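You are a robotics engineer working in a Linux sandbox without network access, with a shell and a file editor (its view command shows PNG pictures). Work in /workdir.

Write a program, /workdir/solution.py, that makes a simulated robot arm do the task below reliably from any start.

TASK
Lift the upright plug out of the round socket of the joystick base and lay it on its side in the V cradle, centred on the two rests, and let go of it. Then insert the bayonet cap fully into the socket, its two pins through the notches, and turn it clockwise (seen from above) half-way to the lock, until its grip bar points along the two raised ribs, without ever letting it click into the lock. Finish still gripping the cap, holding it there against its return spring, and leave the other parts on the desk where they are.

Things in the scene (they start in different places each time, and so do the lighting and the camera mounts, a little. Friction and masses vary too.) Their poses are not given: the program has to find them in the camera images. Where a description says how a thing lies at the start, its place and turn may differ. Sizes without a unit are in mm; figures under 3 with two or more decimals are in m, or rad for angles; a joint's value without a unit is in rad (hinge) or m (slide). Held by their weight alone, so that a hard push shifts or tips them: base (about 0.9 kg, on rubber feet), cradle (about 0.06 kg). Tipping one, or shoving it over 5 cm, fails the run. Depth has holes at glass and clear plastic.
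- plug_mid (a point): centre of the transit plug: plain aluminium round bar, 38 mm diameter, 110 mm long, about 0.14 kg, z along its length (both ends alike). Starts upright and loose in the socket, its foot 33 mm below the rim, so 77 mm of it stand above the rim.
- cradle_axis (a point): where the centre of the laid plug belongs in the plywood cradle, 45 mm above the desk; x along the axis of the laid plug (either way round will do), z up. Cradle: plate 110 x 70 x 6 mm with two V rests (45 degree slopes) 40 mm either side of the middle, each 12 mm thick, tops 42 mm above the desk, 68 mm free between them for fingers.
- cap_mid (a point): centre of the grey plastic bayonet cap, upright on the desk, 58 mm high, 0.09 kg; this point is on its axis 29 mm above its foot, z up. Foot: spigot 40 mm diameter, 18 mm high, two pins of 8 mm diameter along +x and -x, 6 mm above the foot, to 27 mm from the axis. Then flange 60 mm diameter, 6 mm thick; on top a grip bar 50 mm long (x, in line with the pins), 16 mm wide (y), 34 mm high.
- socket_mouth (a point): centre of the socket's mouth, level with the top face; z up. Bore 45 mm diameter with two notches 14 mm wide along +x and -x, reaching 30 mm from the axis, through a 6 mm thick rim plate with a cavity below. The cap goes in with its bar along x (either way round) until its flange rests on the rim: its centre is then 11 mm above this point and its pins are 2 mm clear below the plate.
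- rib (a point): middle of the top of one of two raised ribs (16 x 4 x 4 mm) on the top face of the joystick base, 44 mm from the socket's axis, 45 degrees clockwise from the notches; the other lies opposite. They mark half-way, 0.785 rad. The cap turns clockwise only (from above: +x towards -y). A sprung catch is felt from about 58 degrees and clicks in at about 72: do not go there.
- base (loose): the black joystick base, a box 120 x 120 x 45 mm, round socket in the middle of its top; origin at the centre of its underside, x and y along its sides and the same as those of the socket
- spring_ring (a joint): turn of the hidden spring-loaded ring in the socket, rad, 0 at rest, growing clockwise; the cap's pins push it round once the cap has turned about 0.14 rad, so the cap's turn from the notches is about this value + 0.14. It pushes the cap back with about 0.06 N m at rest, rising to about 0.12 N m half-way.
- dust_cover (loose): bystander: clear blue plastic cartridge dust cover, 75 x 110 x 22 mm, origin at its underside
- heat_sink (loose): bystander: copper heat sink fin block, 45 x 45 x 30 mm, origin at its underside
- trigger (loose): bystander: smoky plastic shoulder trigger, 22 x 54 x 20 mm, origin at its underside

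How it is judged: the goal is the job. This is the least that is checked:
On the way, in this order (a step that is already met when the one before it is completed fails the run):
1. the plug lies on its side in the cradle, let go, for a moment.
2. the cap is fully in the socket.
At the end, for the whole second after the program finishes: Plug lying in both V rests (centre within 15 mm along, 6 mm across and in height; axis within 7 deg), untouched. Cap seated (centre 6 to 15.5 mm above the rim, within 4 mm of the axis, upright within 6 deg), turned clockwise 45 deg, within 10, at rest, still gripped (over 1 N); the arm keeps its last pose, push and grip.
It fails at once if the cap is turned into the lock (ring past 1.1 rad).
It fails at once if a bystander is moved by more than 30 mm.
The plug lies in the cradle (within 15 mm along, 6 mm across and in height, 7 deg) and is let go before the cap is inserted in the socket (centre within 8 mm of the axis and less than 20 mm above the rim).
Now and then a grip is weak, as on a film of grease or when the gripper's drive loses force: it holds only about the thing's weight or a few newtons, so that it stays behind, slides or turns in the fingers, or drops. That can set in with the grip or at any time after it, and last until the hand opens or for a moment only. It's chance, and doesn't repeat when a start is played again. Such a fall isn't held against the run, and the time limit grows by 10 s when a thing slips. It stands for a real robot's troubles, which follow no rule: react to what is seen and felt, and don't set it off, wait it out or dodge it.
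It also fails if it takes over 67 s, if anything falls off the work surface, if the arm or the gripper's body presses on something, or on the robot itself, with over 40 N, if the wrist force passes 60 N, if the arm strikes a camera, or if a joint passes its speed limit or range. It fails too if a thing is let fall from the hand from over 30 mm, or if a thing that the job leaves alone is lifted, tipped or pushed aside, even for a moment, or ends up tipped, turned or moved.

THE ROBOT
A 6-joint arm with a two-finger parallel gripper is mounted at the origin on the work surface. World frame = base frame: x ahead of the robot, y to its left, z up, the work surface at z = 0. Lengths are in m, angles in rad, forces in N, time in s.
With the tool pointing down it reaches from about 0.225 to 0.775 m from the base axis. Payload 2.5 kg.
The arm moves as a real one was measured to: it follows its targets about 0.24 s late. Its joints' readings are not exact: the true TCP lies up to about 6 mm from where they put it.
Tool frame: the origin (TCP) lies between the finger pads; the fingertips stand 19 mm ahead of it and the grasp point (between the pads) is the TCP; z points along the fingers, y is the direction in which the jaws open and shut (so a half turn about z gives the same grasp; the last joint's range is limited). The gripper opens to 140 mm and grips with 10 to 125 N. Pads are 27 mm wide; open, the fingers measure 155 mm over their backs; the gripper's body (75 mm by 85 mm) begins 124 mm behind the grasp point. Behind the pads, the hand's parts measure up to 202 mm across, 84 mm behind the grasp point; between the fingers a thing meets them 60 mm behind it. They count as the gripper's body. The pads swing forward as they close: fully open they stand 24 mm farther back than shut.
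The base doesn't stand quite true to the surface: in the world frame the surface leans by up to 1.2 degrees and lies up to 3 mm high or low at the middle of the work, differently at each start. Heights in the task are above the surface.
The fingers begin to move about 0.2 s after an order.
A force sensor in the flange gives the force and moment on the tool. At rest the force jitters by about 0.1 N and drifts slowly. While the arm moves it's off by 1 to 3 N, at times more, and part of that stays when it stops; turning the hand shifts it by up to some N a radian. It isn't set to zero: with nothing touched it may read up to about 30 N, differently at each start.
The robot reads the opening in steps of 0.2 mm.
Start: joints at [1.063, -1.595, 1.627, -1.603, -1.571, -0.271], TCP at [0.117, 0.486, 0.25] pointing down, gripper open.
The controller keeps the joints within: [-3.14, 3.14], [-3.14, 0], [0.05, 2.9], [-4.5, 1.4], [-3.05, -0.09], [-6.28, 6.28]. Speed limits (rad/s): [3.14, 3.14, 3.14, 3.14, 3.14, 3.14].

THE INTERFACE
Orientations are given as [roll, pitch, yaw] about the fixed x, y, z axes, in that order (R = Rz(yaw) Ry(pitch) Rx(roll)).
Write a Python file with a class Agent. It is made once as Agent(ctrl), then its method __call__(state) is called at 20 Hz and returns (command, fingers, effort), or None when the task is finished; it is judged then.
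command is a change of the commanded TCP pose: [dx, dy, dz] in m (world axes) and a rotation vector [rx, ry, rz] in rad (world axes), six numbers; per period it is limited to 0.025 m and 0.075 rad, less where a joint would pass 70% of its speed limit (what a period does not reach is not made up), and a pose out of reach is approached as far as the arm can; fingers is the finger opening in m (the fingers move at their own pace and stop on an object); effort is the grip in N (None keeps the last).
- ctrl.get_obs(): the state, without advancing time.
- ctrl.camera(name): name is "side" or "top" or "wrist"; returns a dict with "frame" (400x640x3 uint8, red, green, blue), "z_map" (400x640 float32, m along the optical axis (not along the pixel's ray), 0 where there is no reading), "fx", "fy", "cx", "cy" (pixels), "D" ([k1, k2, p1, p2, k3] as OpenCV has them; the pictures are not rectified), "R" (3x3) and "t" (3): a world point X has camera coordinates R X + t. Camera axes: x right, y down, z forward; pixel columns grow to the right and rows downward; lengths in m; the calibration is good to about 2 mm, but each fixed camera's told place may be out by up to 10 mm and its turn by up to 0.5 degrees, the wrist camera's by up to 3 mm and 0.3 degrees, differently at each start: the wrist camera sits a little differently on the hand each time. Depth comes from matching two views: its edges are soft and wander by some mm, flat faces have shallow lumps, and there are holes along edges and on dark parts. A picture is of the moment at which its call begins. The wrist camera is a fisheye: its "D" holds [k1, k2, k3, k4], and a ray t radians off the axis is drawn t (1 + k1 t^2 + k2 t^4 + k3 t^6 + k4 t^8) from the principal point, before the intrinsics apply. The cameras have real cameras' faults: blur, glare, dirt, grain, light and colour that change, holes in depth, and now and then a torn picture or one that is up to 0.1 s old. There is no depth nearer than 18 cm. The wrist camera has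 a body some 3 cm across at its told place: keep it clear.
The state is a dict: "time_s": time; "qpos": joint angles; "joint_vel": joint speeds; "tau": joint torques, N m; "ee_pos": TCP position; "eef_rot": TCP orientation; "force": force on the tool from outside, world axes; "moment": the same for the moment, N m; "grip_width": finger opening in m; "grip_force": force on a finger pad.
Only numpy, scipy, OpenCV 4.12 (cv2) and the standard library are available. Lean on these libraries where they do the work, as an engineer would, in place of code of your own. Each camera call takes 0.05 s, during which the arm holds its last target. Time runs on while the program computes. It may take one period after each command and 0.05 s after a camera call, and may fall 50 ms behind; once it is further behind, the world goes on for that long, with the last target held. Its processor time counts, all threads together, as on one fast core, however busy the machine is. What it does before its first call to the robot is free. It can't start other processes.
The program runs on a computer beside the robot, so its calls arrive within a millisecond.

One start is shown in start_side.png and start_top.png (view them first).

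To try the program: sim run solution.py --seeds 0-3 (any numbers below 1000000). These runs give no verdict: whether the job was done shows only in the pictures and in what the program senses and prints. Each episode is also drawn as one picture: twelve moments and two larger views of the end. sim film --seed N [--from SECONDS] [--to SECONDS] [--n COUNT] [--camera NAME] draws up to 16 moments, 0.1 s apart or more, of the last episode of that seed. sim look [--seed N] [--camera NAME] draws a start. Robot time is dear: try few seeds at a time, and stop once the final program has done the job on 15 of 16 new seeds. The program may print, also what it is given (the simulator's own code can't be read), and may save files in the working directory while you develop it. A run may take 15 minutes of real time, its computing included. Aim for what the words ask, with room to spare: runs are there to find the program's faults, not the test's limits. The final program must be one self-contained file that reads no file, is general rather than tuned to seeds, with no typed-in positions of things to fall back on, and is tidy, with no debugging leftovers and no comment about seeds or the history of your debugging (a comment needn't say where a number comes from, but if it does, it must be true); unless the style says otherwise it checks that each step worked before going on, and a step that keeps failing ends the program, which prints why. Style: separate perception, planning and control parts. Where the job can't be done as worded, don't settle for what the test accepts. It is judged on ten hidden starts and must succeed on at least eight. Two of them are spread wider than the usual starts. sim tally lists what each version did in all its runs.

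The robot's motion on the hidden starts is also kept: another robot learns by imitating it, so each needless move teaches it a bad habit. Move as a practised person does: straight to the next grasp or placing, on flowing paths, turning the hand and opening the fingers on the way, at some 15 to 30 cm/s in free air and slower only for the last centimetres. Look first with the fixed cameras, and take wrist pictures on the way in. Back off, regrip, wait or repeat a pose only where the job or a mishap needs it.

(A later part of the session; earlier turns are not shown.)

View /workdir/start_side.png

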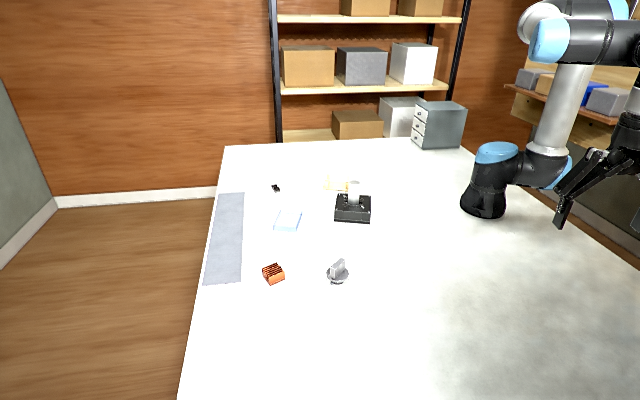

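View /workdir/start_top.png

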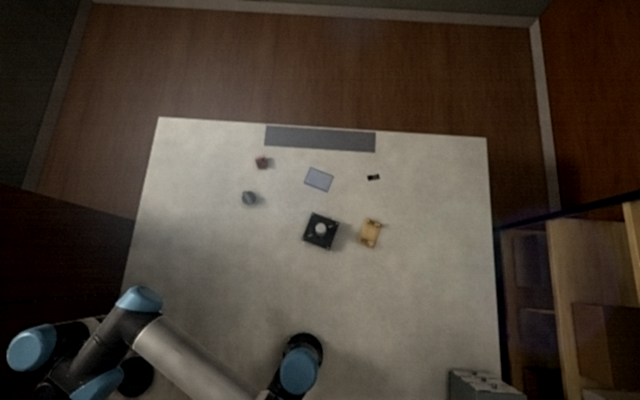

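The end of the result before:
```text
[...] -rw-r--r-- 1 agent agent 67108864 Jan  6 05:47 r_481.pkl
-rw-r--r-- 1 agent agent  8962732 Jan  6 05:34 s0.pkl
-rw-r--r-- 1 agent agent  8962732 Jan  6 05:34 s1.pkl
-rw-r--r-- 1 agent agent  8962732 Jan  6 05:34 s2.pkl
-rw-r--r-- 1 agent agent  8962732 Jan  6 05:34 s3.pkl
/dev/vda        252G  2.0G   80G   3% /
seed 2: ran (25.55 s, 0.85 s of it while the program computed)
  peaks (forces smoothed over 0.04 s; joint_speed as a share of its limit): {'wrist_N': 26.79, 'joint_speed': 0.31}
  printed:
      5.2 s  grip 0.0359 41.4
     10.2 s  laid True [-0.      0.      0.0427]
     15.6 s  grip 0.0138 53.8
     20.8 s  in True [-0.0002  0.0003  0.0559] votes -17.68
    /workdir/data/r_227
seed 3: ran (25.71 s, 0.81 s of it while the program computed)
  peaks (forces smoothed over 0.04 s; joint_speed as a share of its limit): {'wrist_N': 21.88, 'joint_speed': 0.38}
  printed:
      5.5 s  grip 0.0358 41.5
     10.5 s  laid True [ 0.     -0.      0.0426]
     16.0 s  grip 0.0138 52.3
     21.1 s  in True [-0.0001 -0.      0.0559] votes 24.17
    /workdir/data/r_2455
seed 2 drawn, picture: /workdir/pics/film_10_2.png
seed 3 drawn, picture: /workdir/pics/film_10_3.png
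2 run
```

```bash
cd /workdir; python3 dev/lg.py fits 227; python3 dev/lg.py log 227 9.2 11.2;  python3 dev/lg.py log 227 15.2 16.2; python3 dev/lg.py log 227 20.3 24; python3 dev/lg.py plot 227; python3 dev/lg.py pics 227 3 25
```

View /workdir/pics/a.png

View /workdir/pics/b.png

```text
2.76 ['base'] [505.3   4.3   5.2  -0.5  -0.7  71.8] 1263 0.00 
2.91 ['base'] [505.2   4.2   5.3  -0.6  -0.7  72.2] 1691 0.00 
3.06 ['base'] [504.9   3.8   5.1  -0.5  -0.8  72.2] 1978 0.00 
3.21 ['base'] [504.3   3.9   5.1  -0.5  -0.8  72.1] 2246 0.00 
3.36 ['base'] [504.8   3.6   5.2  -0.5  -0.7  72. ] 2463 0.00 
3.51 ['base'] [504.6   3.7   5.4  -0.5  -0.7  72.1] 2575 0.00 
3.66 ['base'] [504.5   3.7   5.3  -0.5  -0.7  72.1] 2640 0.00 
3.81 ['base'] [504.5   3.6   5.3  -0.5  -0.7  72. ] 2725 0.00 
3.96 ['base'] [504.4   3.6   5.3  -0.5  -0.7  72. ] 2884 0.00 
4.11 ['base'] [504.4   3.5   5.3  -0.5  -0.7  72. ] 2976 0.00 
17.56 ['base'] [505.2   2.6   2.5  -0.6  -0.5  71.9] 2302 0.00 
17.71 ['base'] [505.2   3.1   2.6  -0.6  -0.5  72.2] 2107 0.00 
17.86 ['base'] [505.7   3.7   2.7  -0.6  -0.5  72.4] 1896 0.00 
18.01 ['base'] [505.9   3.1   2.8  -0.6  -0.5  71.5] 1921 0.00 
18.16 ['base'] [506.    3.6   2.9  -0.7  -0.5  72.1] 1978 0.00 
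18.31 ['base'] [505.8   3.5   2.8  -0.6  -0.5  72.4] 2038 0.00 
18.46 ['base'] [505.8   3.7   2.8  -0.6  -0.5  71.4] 2131 0.00 
18.61 ['base'] [505.8   3.5   2.8  -0.6  -0.5  71.9] 2112 0.00 
23.31 ['base'] [506.6   3.5   2.7  -0.7  -0.5  70.8] 2831 0.00 
13.11 ['cap'] [ 558.4 -231.6   29.3   -0.6   -0.4   71.5] 0 1.00 REJ
13.26 ['cap'] [ 558.4 -231.6   29.1   -0.6   -0.4   71.5] 0 1.00 REJ
13.41 ['cap'] [ 557.2 -233.1   29.2   -0.6   -0.3   69.1] 288 0.00 
13.56 ['cap'] [ 556.3 -233.2   29.2   -0.5   -0.3   67.4] 554 0.00 
13.71 ['cap'] [ 555.9 -233.5   29.2   -0.5   -0.3   69.8] 675 0.00 
13.86 ['cap'] [ 555.8 -233.6   29.2   -0.5   -0.2   68.9] 691 0.00 
14.01 ['cap'] [ 555.4 -233.2   29.2   -0.5   -0.3   66.4] 734 0.00 
14.16 ['cap'] [ 555.4 -233.2   29.1   -0.5   -0.3   69.1] 755 0.00 
14.31 ['cap'] [ 555.6 -232.6   29.1   -0.5   -0.3   69.7] 798 0.00 
14.46 ['cap'] [ 555.1 -233.1   29.1   -0.5   -0.3   71.3] 865 0.00 
14.61 ['cap'] [ 555.2 -232.7   29.1   -0.5   -0.3   68.7] 901 0.00 
7.36 ['cradle'] [453.5 305.    6.6  -0.9  -1.    2.9] 1761 0.00 
7.51 ['cradle'] [453.7 305.4   6.6  -1.1  -1.    2.7] 1639 0.00 
7.66 ['cradle'] [453.3 305.7   6.3  -1.1  -1.    3.1] 1506 0.00 
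7.81 ['cradle'] [453.6 304.9   5.2  -0.8  -1.    1.8] 890 0.00 
7.96 ['cradle'] [452.8 305.7   4.9  -0.7  -0.9   1.8] 404 0.00 
8.11 ['cradle'] [452.9 306.3   4.8  -0.7  -1.    1.9] 125 0.00 REJ
8.26 ['cradle'] [456.2 318.3   5.   -0.7  -1.   16.7] 40 0.00 REJ
8.41 ['cradle'] [455.2 333.    5.3  -0.7  -1.   30.7] 23 0.00 REJ
8.56 ['cradle'] [454.8 328.    5.1  -0.7  -1.   24.4] 30 0.00 REJ
8.71 ['cradle'] [456.6 324.7   5.   -0.7  -1.   22.1] 48 0.00 REJ
8.86 ['cradle'] [457.6 320.7   4.9  -0.7  -1.   20.6] 61 0.00 REJ
7.36 ['held'] [   9.     1.    11.2  -46.7    0.  -180. ] 1763 0.00 
7.51 ['held'] [   8.7    1.    11.   -46.8    0.  -180. ] 1754 0.00 
7.66 ['held'] [   9.2    1.    11.4  -46.8    0.  -180. ] 1758 0.00 
7.81 ['held'] [   9.4    1.    11.5  -46.8    0.  -180. ] 1761 0.00 
7.96 ['held'] [   9.7    0.9   11.7  -46.8    0.  -180. ] 1778 0.00 
8.11 ['held'] [   9.4    1.    11.4  -46.8    0.  -180. ] 1781 0.00 
8.26 ['held'] [   9.4    1.    11.4  -46.8    0.  -180. ] 1780 0.00 
8.41 ['held'] [   9.4    0.9   11.5  -46.8    0.  -180. ] 1779 0.00 
8.56 ['held'] [   9.9    0.9   11.9  -46.7    0.  -180. ] 1754 0.00 
8.71 ['held'] [   8.7    0.9   11.   -46.8    0.  -180. ] 1761 0.00 
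8.86 ['held'] [   9.     1.    11.3  -46.8    0.  -180. ] 1791 0.00 
17.56 ['held'] [ 0.6  0.1 20.5  0.2  0.   0. ] 528 0.00 
17.71 ['held'] [ 0.7 -0.2 20.6 -0.1  0.   0. ] 523 0.00 
17.86 ['held'] [ 0.6  0.4 20.6 -0.3  0.   0. ] 486 0.00 
18.01 ['held'] [ 0.4  0.3 20.5  0.1  0.   0. ] 510 0.00 
18.16 ['held'] [ 0.7  0.9 20.6 -0.3  0.   0. ] 511 0.00 
18.31 ['held'] [ 0.8  0.2 20.7 -0.1  0.   0. ] 524 0.00 
18.46 ['held'] [ 0.4  0.5 20.5  0.3  0.   0. ] 515 0.00 
18.61 ['held'] [ 0.4  0.4 20.5  0.2  0.   0. ] 504 0.00 
23.31 ['held'] [15.9  3.3 20.6  0.2  0.   0. ] 1056 0.00 
2.76 ['plug'] [509.5   4.7  72.1  -0.5  -0.8 -88.9] 0 1.00 REJ
2.91 ['plug'] [506.8   3.9  72.3  -0.5  -0.7 -88.9] 23 0.00 REJ
3.06 ['plug'] [505.    3.5  72.2  -0.5  -0.7 -88.9] 229 0.00 
3.21 ['plug'] [504.4   3.4  72.2  -0.5  -0.7 -88.9] 617 0.00 
3.36 ['plug'] [504.4   3.1  72.2  -0.5  -0.7 -88.9] 796 0.00 
3.51 ['plug'] [504.3   3.   72.4  -0.5  -0.7 -88.9] 876 0.00 
3.66 ['plug'] [504.2   3.1  72.3  -0.5  -0.7 -88.9] 896 0.00 
3.81 ['plug'] [504.1   2.9  72.3  -0.5  -0.7 -88.9] 935 0.00 
3.96 ['plug'] [503.9   3.   72.3  -0.5  -0.7 -88.9] 974 0.00 
4.11 ['plug'] [503.9   3.   72.3  -0.5  -0.7 -88.9] 1069 0.00 
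9.21 [466.8 304.2  64.5] [-0.2  0.1 -3.3] yaw -176.6 [-1.6  1.3 -9.3] mz 0.016 w 35.9 g 41.2 cpu 0
9.26 [466.8 304.2  63.5] [-0.2  0.  -2.7] yaw -176.6 [-1.2  1.9 -9.4] mz 0.012 w 35.9 g 41.2 cpu 0
9.31 [466.7 304.2  62.8] [-0.1  0.  -2.6] yaw -176.6 [-1.3  1.8 -8.7] mz 0.014 w 35.9 g 41.2 cpu 0
9.36 [466.7 304.2  62.3] [-0.1  0.  -2.6] yaw -176.6 [-1.1  1.9 -7.9] mz 0.020 w 35.9 g 41.2 cpu 0
9.41 [466.7 304.2  61.9] [-0.   0.  -2.8] yaw -176.6 [-2.   2.  -8.2] mz 0.018 w 35.9 g 41.2 cpu 0
9.46 [466.7 304.2  61.4] [-0.   0.  -2.9] yaw -176.6 [-1.5  1.8 -7.3] mz 0.009 w 35.9 g 41.2 cpu 0
9.51 [466.7 304.2  60.9] [-0.  0. -3.] yaw -176.6 [-1.8  1.1 -8. ] mz 0.017 w 35.9 g 41.2 cpu 0
9.56 [466.7 304.2  60.4] [-0.   0.  -3.1] yaw -176.6 [-2.1  1.  -7.8] mz 0.019 w 35.9 g 41.2 cpu 1
9.61 [466.7 304.2  59.9] [ 0.   0.  -3.1] yaw -176.6 [-1.8  2.  -7.8] mz 0.014 w 35.9 g 41.2 cpu 0
9.66 [466.7 304.2  59.4] [ 0.   0.  -3.2] yaw -176.6 [-1.1  1.5 -7.4] mz 0.011 w 35.9 g 41.2 cpu 0
9.71 [466.7 304.2  58.8] [ 0.   0.1 -3.2] yaw -176.6 [-1.2  1.6 -7.9] mz 0.009 w 35.9 g 41.2 cpu 0
9.76 [466.7 304.3  58.2] [ 0.   0.  -3.2] yaw -176.6 [-1.9  1.9 -8. ] mz 0.020 w 35.9 g 41.2 cpu 0
9.81 [466.7 304.3  57.7] [ 0.   0.  -3.2] yaw -176.6 [-2.   2.2 -8.6] mz 0.023 w 35.9 g 41.2 cpu 0
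9.86 [466.7 304.3  57.1] [ 0.   0.1 -3.3] yaw -176.6 [-1.3  2.  -8.7] mz 0.021 w 35.9 g 41.2 cpu 0
9.91 [466.7 304.3  56.5] [ 0.   0.1 -3.3] yaw -176.6 [-1.6  1.1 -9.2] mz 0.021 w 35.9 g 41.2 cpu 0
9.96 [466.7 304.3  55.9] [ 0.   0.  -3.3] yaw -176.6 [-1.7  1.4 -9.2] mz 0.019 w 35.9 g 41.2 cpu 1
10.01 [466.7 304.3  55.4] [ 0.   0.1 -3.3] yaw -176.6 [-1.7  1.7 -8.3] mz 0.018 w 35.9 g 41.2 cpu 0
10.06 [466.7 304.3  54.8] [ 0.   0.  -3.3] yaw -176.6 [-1.5  1.8 -8.1] mz 0.019 w 35.9 g 41.2 cpu 0
10.11 [466.7 304.3  54.2] [ 0.   0.  -3.3] yaw -176.6 [-1.4  2.1 -8.4] mz -0.085 w 35.9 g 41.2 cpu 0
10.16 [466.7 304.4  53.7] [ 0.   0.  -3.3] yaw -176.6 [-1.4  2.3 -8.3] mz -0.063 w 35.9 g 41.2 cpu 0
10.21 [466.7 304.4  53.1] [ 0.  -0.1 -0. ] yaw -176.6 [-0.6  2.  -0.9] mz -0.120 w 35.9 g 41.9 cpu 0
10.26 [466.7 304.4  52.9] [-0.  -0.1  0.2] yaw -176.6 [-1.   0.7  5.8] mz 0.062 w 35.9 g 42.3 cpu 0
10.31 [466.7 304.4  52.9] [-0.  -0.1  0.2] yaw -176.6 [-1.   0.9  7.8] mz 0.102 w 35.9 g 42.5 cpu 0
10.36 [466.7 304.4  53. ] [-0.  -0.1  0.1] yaw -176.6 [-1.3  0.9  4.1] mz 0.066 w 35.9 g 42.2 cpu 0
10.41 [466.7 304.4  53. ] [ 0.  -0.1  0.1] yaw -176.6 [-1.9  1.5  1.5] mz 0.032 w 35.9 g 42.0 cpu 0
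10.46 [466.8 304.4  52.8] [-0.1 -0.   0.3] yaw -176.6 [-1.3  1.5 -7.9] mz 0.019 w 45.9 g 0.0 cpu 0
10.51 [466.7 304.3  52.7] [-0.  -0.   0.6] yaw -176.6 [-1.4  1.6 -7.8] mz 0.017 w 58.0 g 0.0 cpu 1
10.56 [466.7 304.3  52.8] [-0.  -0.   1.5] yaw -176.6 [-1.4  1.6 -7.8] mz 0.016 w 59.9 g 0.0 cpu 1
10.61 [466.7 304.3  52.9] [-0.  -0.   3.9] yaw -176.6 [-1.5  1.2 -8. ] mz 0.021 w 60.0 g 0.0 cpu 0
10.66 [466.7 304.3  53. ] [-0.1 -0.1  8.2] yaw -176.6 [-1.   2.1 -8.1] mz 0.009 w 60.0 g 0.0 cpu 0
10.71 [466.7 304.3  53.4] [-0.1 -0.2 14.1] yaw -176.6 [-0.3  2.2 -8.2] mz 0.003 w 60.0 g 0.0 cpu 0
10.76 [466.6 304.3  54.2] [-0.1 -0.2 21. ] yaw -176.6 [-1.3  1.7 -8.6] mz 0.011 w 60.0 g 0.0 cpu 0
10.81 [466.6 304.3  55.9] [-0.1 -0.3 27.8] yaw -176.6 [-1.1  1.9 -8.4] mz 0.011 w 60.0 g 0.0 cpu 0
10.86 [466.6 304.2  58.7] [-0.2 -0.4 33.8] yaw -176.6 [-2.1  2.2 -8. ] mz 0.021 w 60.0 g 0.0 cpu 0
10.91 [466.5 304.1  62.7] [-0.3 -0.4 38.3] yaw -176.6 [-1.2  1.1 -8.4] mz 0.013 w 60.0 g 0.0 cpu 0
10.96 [466.5 304.1  67.8] [-0.3 -0.5 40.9] yaw -176.6 [-0.8  1.2 -7.8] mz 0.010 w 60.0 g 0.0 cpu 0
11.01 [466.6 304.1  74. ] [-0.4 -0.5 41. ] yaw -176.6 [-1.3  1.2 -7.8] mz 0.013 w 60.0 g 0.0 cpu 16
11.11 [466.7 304.   87.9] [-0.5 -0.8 31.5] yaw -176.6 [-2.7  2.4 -6.3] mz 0.023 w 60.0 g 0.0 cpu 6
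11.16 [466.7 303.9  94. ] [-0.3 -2.4 27.8] yaw -176.6 [-0.9  2.2 -7.5] mz 0.006 w 60.0 g 0.0 cpu 26
15.21 [ 555.2 -233.2   50.6] [ 0.   0.  -1.5] yaw 69.1 [-0.6 -1.9 -6.9] mz -0.037 w 60.0 g 0.0 cpu 0
15.26 [ 555.2 -233.2   50.1] [ 0.  0. -1.] yaw 69.1 [-0.4 -2.1 -7. ] mz -0.030 w 60.0 g 0.0 cpu 1
15.31 [ 555.2 -233.2   49.8] [ 0.   0.  -0.7] yaw 69.1 [ 0.1 -1.9 -6.9] mz -0.021 w 60.0 g 0.0 cpu 0
15.36 [ 555.2 -233.2   49.6] [ 0.  -0.  -0.5] yaw 69.1 [-0.3 -1.7 -6.6] mz -0.026 w 60.0 g 0.0 cpu 0
15.41 [ 555.2 -233.2   49.4] [ 0.   0.  -0.3] yaw 69.1 [ 0.4 -2.  -6.4] mz -0.025 w 50.1 g 0.0 cpu 0
15.46 [ 555.2 -233.2   49.3] [ 0.   0.  -0.2] yaw 69.1 [ 0.  -1.7 -6.5] mz -0.027 w 37.7 g 0.0 cpu 0
15.51 [ 555.2 -233.2   49.2] [ 0.  -0.  -0.1] yaw 69.1 [-0.2 -1.4 -6. ] mz -0.022 w 25.1 g 0.0 cpu 0
15.56 [ 555.3 -233.2   49.3] [-0.1  0.1  0.1] yaw 69.1 [-2.5 -0.8  4.7] mz -0.017 w 13.8 g 53.8 cpu 0
15.61 [ 555.4 -233.3   49.4] [-0.2  0.1  1.1] yaw 69.1 [-0.3 -1.7 -3. ] mz -0.030 w 13.6 g 60.4 cpu 0
15.66 [ 555.4 -233.3   49.5] [-0.2  0.1  3.9] yaw 69.1 [-0.4 -1.9 -3.8] mz -0.030 w 13.6 g 60.4 cpu 0
15.71 [ 555.4 -233.3   49.5] [-0.2  0.   8.9] yaw 69.1 [ 0.1 -2.3 -6. ] mz -0.030 w 13.6 g 60.1 cpu 0
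15.76 [ 555.2 -233.1   49.6] [-0.1 -0.2 15.9] yaw 69.1 [-0.8 -1.3 -8.1] mz -0.022 w 13.6 g 59.9 cpu 1
15.81 [ 555.1 -233.1   50.4] [-0.1 -0.4 24. ] yaw 69.1 [-0.4 -1.2 -9.2] mz -0.027 w 13.6 g 59.9 cpu 0
15.86 [ 555.  -233.1   52.2] [-0.1 -0.5 31.9] yaw 69.1 [-0.5 -1.8 -8.4] mz -0.028 w 13.6 g 59.9 cpu 0
15.91 [ 555.  -233.1   55.3] [-0.1 -0.6 38.8] yaw 69.1 [-0.3 -1.2 -9.2] mz -0.026 w 13.6 g 59.9 cpu 0
15.96 [ 555.  -233.2   59.8] [-0.2 -0.4 44. ] yaw 69.1 [ 0.8 -2.  -8.2] mz -0.028 w 13.6 g 59.9 cpu 0
16.01 [ 555.  -233.3   65.7] [-0.5  0.5 47. ] yaw 69.1 [-0.6 -3.  -9. ] mz -0.041 w 13.6 g 59.9 cpu 0
16.06 [ 555.1 -233.5   72.8] [-1.2  2.8 47.1] yaw 69.1 [-0.2 -1.7 -8.9] mz -0.033 w 13.6 g 59.9 cpu 0
16.11 [ 555.1 -233.6   80.7] [-2.1  6.8 44.3] yaw 69.2 [-1.9 -2.4 -8.8] mz -0.037 w 13.6 g 59.9 cpu 0
16.16 [ 555.1 -233.4   88.9] [-3.4 12.2 39. ] yaw 69.3 [-0.5 -2.5 -8.7] mz -0.039 w 13.6 g 59.9 cpu 0
20.31 [505.3   2.3  86.6] [ 0.1  0.  -4.2] yaw 162.1 [-1.2  1.4 -7.7] mz 0.032 w 13.6 g 59.9 cpu 0
20.36 [505.3   2.3  85.8] [ 0.1  0.  -4.2] yaw 162.1 [-1.6  1.2 -8.3] mz 0.029 w 13.6 g 59.9 cpu 0
20.41 [505.3   2.3  85.1] [ 0.1  0.  -4.2] yaw 162.1 [-1.   1.3 -8.4] mz 0.024 w 13.6 g 59.9 cpu 0
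20.46 [505.3   2.3  84.3] [ 0.1  0.  -4.2] yaw 162.1 [-1.1  1.8 -7.6] mz 0.025 w 13.6 g 59.9 cpu 1
20.51 [505.3   2.3  83.6] [ 0.1  0.  -4.2] yaw 162.1 [-1.3  1.5 -8.3] mz 0.022 w 13.6 g 59.9 cpu 0
20.56 [505.3   2.3  82.8] [ 0.1  0.  -4.2] yaw 162.1 [-0.7  1.8 -8. ] mz 0.024 w 13.6 g 59.9 cpu 0
20.61 [505.3   2.3  82.1] [ 0.1  0.1 -4.2] yaw 162.1 [-1.   1.5 -7.4] mz 0.034 w 13.6 g 59.9 cpu 0
20.66 [505.4   2.3  81.4] [ 0.1  0.1 -4.3] yaw 162.1 [-0.9  1.  -7.1] mz 0.031 w 13.6 g 60.0 cpu 0
20.71 [505.4   2.2  80.7] [ 0.   0.2 -4.3] yaw 162.1 [-0.7  0.4 -7. ] mz 0.027 w 13.6 g 60.1 cpu 1
20.76 [505.4   2.1  79.9] [ 0.   0.3 -4.3] yaw 162.1 [-1.5 -0.4 -6.2] mz 0.038 w 13.6 g 60.1 cpu 0
20.81 [505.5   2.   79.3] [-0.1  0.4  0. ] yaw 162.1 [-5.  -1.1  6.1] mz 0.047 w 13.6 g 61.5 cpu 0
20.86 [505.8   1.9  79.1] [-0.4  0.5  0.2] yaw 162.1 [-9.9 -0.5 17.7] mz 0.084 w 13.6 g 62.6 cpu 0
20.91 [506.    1.8  79.1] [-0.6  0.5  0.2] yaw 162.1 [-10.7   0.2  21. ] mz 0.090 w 13.6 g 63.0 cpu 2
20.96 [506.    1.8  79.2] [-0.6  0.5  0.1] yaw 162.1 [-7.7 -0.4 13.7] mz 0.073 w 13.6 g 62.4 cpu 0
21.01 [505.9   1.9  79.3] [-0.5  0.5  0. ] yaw 162.1 [-5.1 -0.4  7.3] mz 0.063 w 13.6 g 61.7 cpu 1
21.06 [505.9   1.9  79.3] [-0.5  0.5 -0. ] yaw 162.1 [-2.9 -0.2  2.2] mz 0.062 w 13.6 g 61.1 cpu 0
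21.11 [505.8   1.9  79.4] [-0.4  0.5 -0.1] yaw 162.1 [-1.5 -0.4 -1. ] mz 0.048 w 13.6 g 60.7 cpu 0
21.16 [505.8   1.9  79.4] [-0.4  0.5 -0.1] yaw 162.1 [-0.8 -0.6 -3. ] mz 0.037 w 13.6 g 60.5 cpu 0
21.21 [505.8   1.9  79.4] [-0.4  0.5 -0.1] yaw 162.1 [-0.8 -1.  -3.6] mz 0.017 w 13.6 g 60.4 cpu 0
21.26 [505.8   1.9  79.5] [-0.4  0.5 -0.2] yaw 162.1 [-0.4 -0.9 -4.6] mz 0.015 w 13.6 g 60.3 cpu 0
21.31 [505.7   1.9  79.5] [-0.3  0.5 -0.2] yaw 162.1 [-0.2 -0.8 -5.3] mz 0.018 w 13.6 g 60.2 cpu 2
21.36 [505.7   1.9  79.5] [-0.3  0.5 -0.2] yaw 162.1 [-0.4 -0.9 -5.2] mz 0.015 w 13.6 g 60.2 cpu 0
21.41 [505.7   1.9  79.5] [-0.3  0.4 -0.2] yaw 162.1 [-0.  -1.2 -6. ] mz 0.021 w 13.6 g 60.2 cpu 0
21.46 [505.7   1.9  79.5] [-0.3  0.4 -0.2] yaw 162.1 [ 0.1 -0.9 -5.9] mz 0.024 w 13.6 g 60.2 cpu 0
21.51 [505.7   1.9  79.5] [-0.3  0.4 -0.2] yaw 162.0 [-0.3 -0.9 -5.9] mz 0.038 w 13.6 g 60.2 cpu 0
21.56 [505.6   1.9  79.5] [-0.3  0.4 -0.2] yaw 161.9 [-0.6 -1.3 -5.8] mz 0.045 w 13.6 g 60.2 cpu 0
21.61 [505.6   1.9  79.5] [-0.2  0.4 -0.2] yaw 161.6 [-1.2 -1.7 -5.6] mz 0.065 w 13.6 g 60.2 cpu 0
21.66 [505.5   1.9  79.5] [-0.2  0.4 -0.2] yaw 161.0 [-1.7 -1.9 -4. ] mz 0.081 w 13.6 g 60.3 cpu 0
21.71 [505.5   1.8  79.5] [-0.1  0.4 -0.2] yaw 160.2 [-2.7 -1.8 -3.6] mz 0.096 w 13.6 g 60.4 cpu 0
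21.76 [505.4   1.8  79.5] [-0.1  0.5 -0.2] yaw 159.3 [-2.5 -2.2 -4.1] mz 0.101 w 13.6 g 60.4 cpu 0
21.81 [505.4   1.8  79.5] [-0.1  0.5 -0.2] yaw 158.1 [-2.7 -2.7 -4.1] mz 0.095 w 13.6 g 60.4 cpu 0
21.86 [505.4   1.7  79.5] [-0.1  0.5 -0.2] yaw 156.8 [-2.4 -3.9 -3.9] mz 0.096 w 13.6 g 60.4 cpu 1
21.91 [505.4   1.7  79.5] [-0.1  0.5 -0.2] yaw 155.3 [-2.9 -3.8 -3.3] mz 0.102 w 13.6 g 60.4 cpu 1
21.96 [505.3   1.6  79.5] [-0.   0.6 -0.2] yaw 153.8 [-3.5 -4.8 -2.8] mz 0.172 w 13.6 g 60.5 cpu 0
22.01 [505.3   1.5  79.5] [ 0.   0.7 -0.2] yaw 152.3 [-3.2 -5.  -2.7] mz 0.177 w 13.6 g 60.5 cpu 0
22.06 [505.2   1.5  79.5] [ 0.   0.7 -0.2] yaw 150.7 [-2.7 -4.8 -3.4] mz 0.181 w 13.6 g 60.5 cpu 0
22.11 [505.3   1.5  79.5] [-0.   0.6 -0.2] yaw 149.1 [-3.4 -3.2 -2.6] mz 0.195 w 13.6 g 60.4 cpu 1
22.16 [505.2   1.5  79.5] [-0.   0.6 -0.2] yaw 147.5 [-4.8 -4.  -2.6] mz 0.197 w 13.6 g 60.5 cpu 0
22.21 [505.2   1.5  79.5] [ 0.   0.6 -0.2] yaw 145.8 [-3.1 -3.4 -2.4] mz 0.194 w 13.6 g 60.5 cpu 0
22.26 [505.2   1.5  79.5] [ 0.   0.6 -0.2] yaw 144.2 [-3.3 -4.6 -2.9] mz 0.196 w 13.6 g 60.5 cpu 0
22.31 [505.2   1.5  79.5] [ 0.   0.6 -0.2] yaw 142.5 [-3.4 -3.6 -3.5] mz 0.197 w 13.6 g 60.5 cpu 0
22.36 [505.2   1.5  79.5] [ 0.   0.6 -0.2] yaw 140.8 [-3.4 -3.9 -3. ] mz 0.198 w 13.6 g 60.5 cpu 0
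22.41 [505.2   1.5  79.5] [ 0.   0.6 -0.2] yaw 139.2 [-3.5 -5.2 -2.6] mz 0.192 w 13.6 g 60.5 cpu 0
22.46 [505.1   1.5  79.5] [ 0.   0.6 -0.2] yaw 137.5 [-4.1 -4.7 -2.7] mz 0.198 w 13.6 g 60.5 cpu 0
22.51 [505.1   1.5  79.5] [ 0.   0.6 -0.2] yaw 135.9 [-3.8 -3.7 -3.1] mz 0.215 w 13.6 g 60.5 cpu 1
22.56 [505.1   1.5  79.5] [ 0.   0.6 -0.2] yaw 134.2 [-3.5 -4.5 -3. ] mz 0.203 w 13.6 g 60.5 cpu 0
22.61 [505.1   1.5  79.5] [ 0.   0.6 -0.2] yaw 132.5 [-3.7 -4.5 -3.1] mz 0.208 w 13.6 g 60.5 cpu 0
22.66 [505.1   1.5  79.5] [ 0.   0.6 -0.2] yaw 130.9 [-3.7 -3.8 -2.6] mz 0.215 w 13.6 g 60.5 cpu 1
22.71 [505.    1.5  79.5] [ 0.1  0.6 -0.2] yaw 129.2 [-3.9 -3.7 -1.4] mz 0.216 w 13.6 g 60.5 cpu 0
22.76 [505.    1.5  79.5] [ 0.1  0.5 -0.2] yaw 127.5 [-4.5 -4.6 -2.1] mz 0.214 w 13.6 g 60.5 cpu 0
22.81 [505.    1.4  79.5] [ 0.1  0.5 -0.2] yaw 125.9 [-3.9 -3.4 -2.3] mz 0.229 w 13.6 g 60.5 cpu 0
22.86 [505.    1.4  79.5] [ 0.1  0.5 -0.2] yaw 124.3 [-4.1 -3.5 -2.4] mz 0.221 w 13.6 g 60.6 cpu 0
22.91 [505.    1.4  79.4] [ 0.1  0.5 -0.2] yaw 122.8 [-4.3 -4.1 -1.9] mz 0.223 w 13.6 g 60.6 cpu 1
22.96 [505.    1.4  79.4] [ 0.1  0.5 -0.2] yaw 121.4 [-5.1 -3.2 -2.7] mz 0.234 w 13.6 g 60.6 cpu 0
23.01 [504.9   1.4  79.4] [ 0.1  0.5 -0.2] yaw 120.3 [-4.6 -3.4 -1.9] mz 0.238 w 13.6 g 60.6 cpu 0
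23.06 [504.9   1.4  79.4] [ 0.2  0.5 -0.2] yaw 119.4 [-4.7 -4.1 -1.6] mz 0.234 w 13.6 g 60.6 cpu 0
23.11 [504.9   1.4  79.4] [ 0.2  0.5 -0.2] yaw 118.7 [-4.8 -4.6 -1.9] mz 0.226 w 13.6 g 60.6 cpu 0
23.16 [504.9   1.4  79.4] [ 0.2  0.5 -0.2] yaw 118.2 [-4.5 -4.2 -1.1] mz 0.224 w 13.6 g 60.6 cpu 0
23.21 [504.9   1.4  79.4] [ 0.2  0.5 -0.2] yaw 117.9 [-4.3 -3.6 -1.5] mz 0.235 w 13.6 g 60.6 cpu 0
23.26 [504.9   1.4  79.4] [ 0.2  0.6 -0.2] yaw 117.6 [-5.  -3.6 -1.5] mz 0.237 w 13.6 g 60.6 cpu 0
23.31 [504.9   1.4  79.4] [ 0.2  0.6 -0.2] yaw 117.5 [-4.9 -3.6 -1.2] mz 0.239 w 13.6 g 60.6 cpu 54
23.41 [504.9   1.4  79.4] [ 0.2  0.6 -0.2] yaw 117.3 [-4.9 -3.4 -1.5] mz 0.234 w 13.6 g 60.6 cpu 0
23.46 [504.9   1.4  79.4] [ 0.2  0.6 -0.2] yaw 117.2 [-5.2 -3.9 -1.2] mz 0.232 w 13.6 g 60.6 cpu 0
23.51 [504.9   1.4  79.4] [ 0.2  0.6 -0.2] yaw 117.2 [-5.3 -3.9 -1.1] mz 0.239 w 13.6 g 60.6 cpu 0
23.56 [504.9   1.4  79.4] [ 0.2  0.6 -0.2] yaw 117.2 [-5.  -4.3 -1.1] mz 0.246 w 13.6 g 60.6 cpu 0
23.61 [504.9   1.4  79.4] [ 0.2  0.6 -0.2] yaw 117.2 [-5.1 -3.7 -1.3] mz 0.246 w 13.6 g 60.6 cpu 0
23.66 [504.9   1.4  79.4] [ 0.2  0.6 -0.2] yaw 117.2 [-5.5 -4.  -1.3] mz 0.235 w 13.6 g 60.6 cpu 0
23.71 [504.9   1.4  79.4] [ 0.2  0.6 -0.2] yaw 117.2 [-5.6 -3.9 -1.3] mz 0.239 w 13.6 g 60.6 cpu 0
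23.76 [504.9   1.4  79.4] [ 0.2  0.6 -0.2] yaw 117.1 [-5.6 -3.7 -1. ] mz 0.238 w 13.6 g 60.6 cpu 0
23.81 [504.9   1.4  79.4] [ 0.2  0.6 -0.2] yaw 117.1 [-5.7 -4.1 -0.9] mz 0.239 w 13.6 g 60.6 cpu 0
23.86 [504.9   1.4  79.4] [ 0.2  0.6 -0.2] yaw 117.1 [-5.5 -3.9 -1. ] mz 0.240 w 13.6 g 60.6 cpu 1
```

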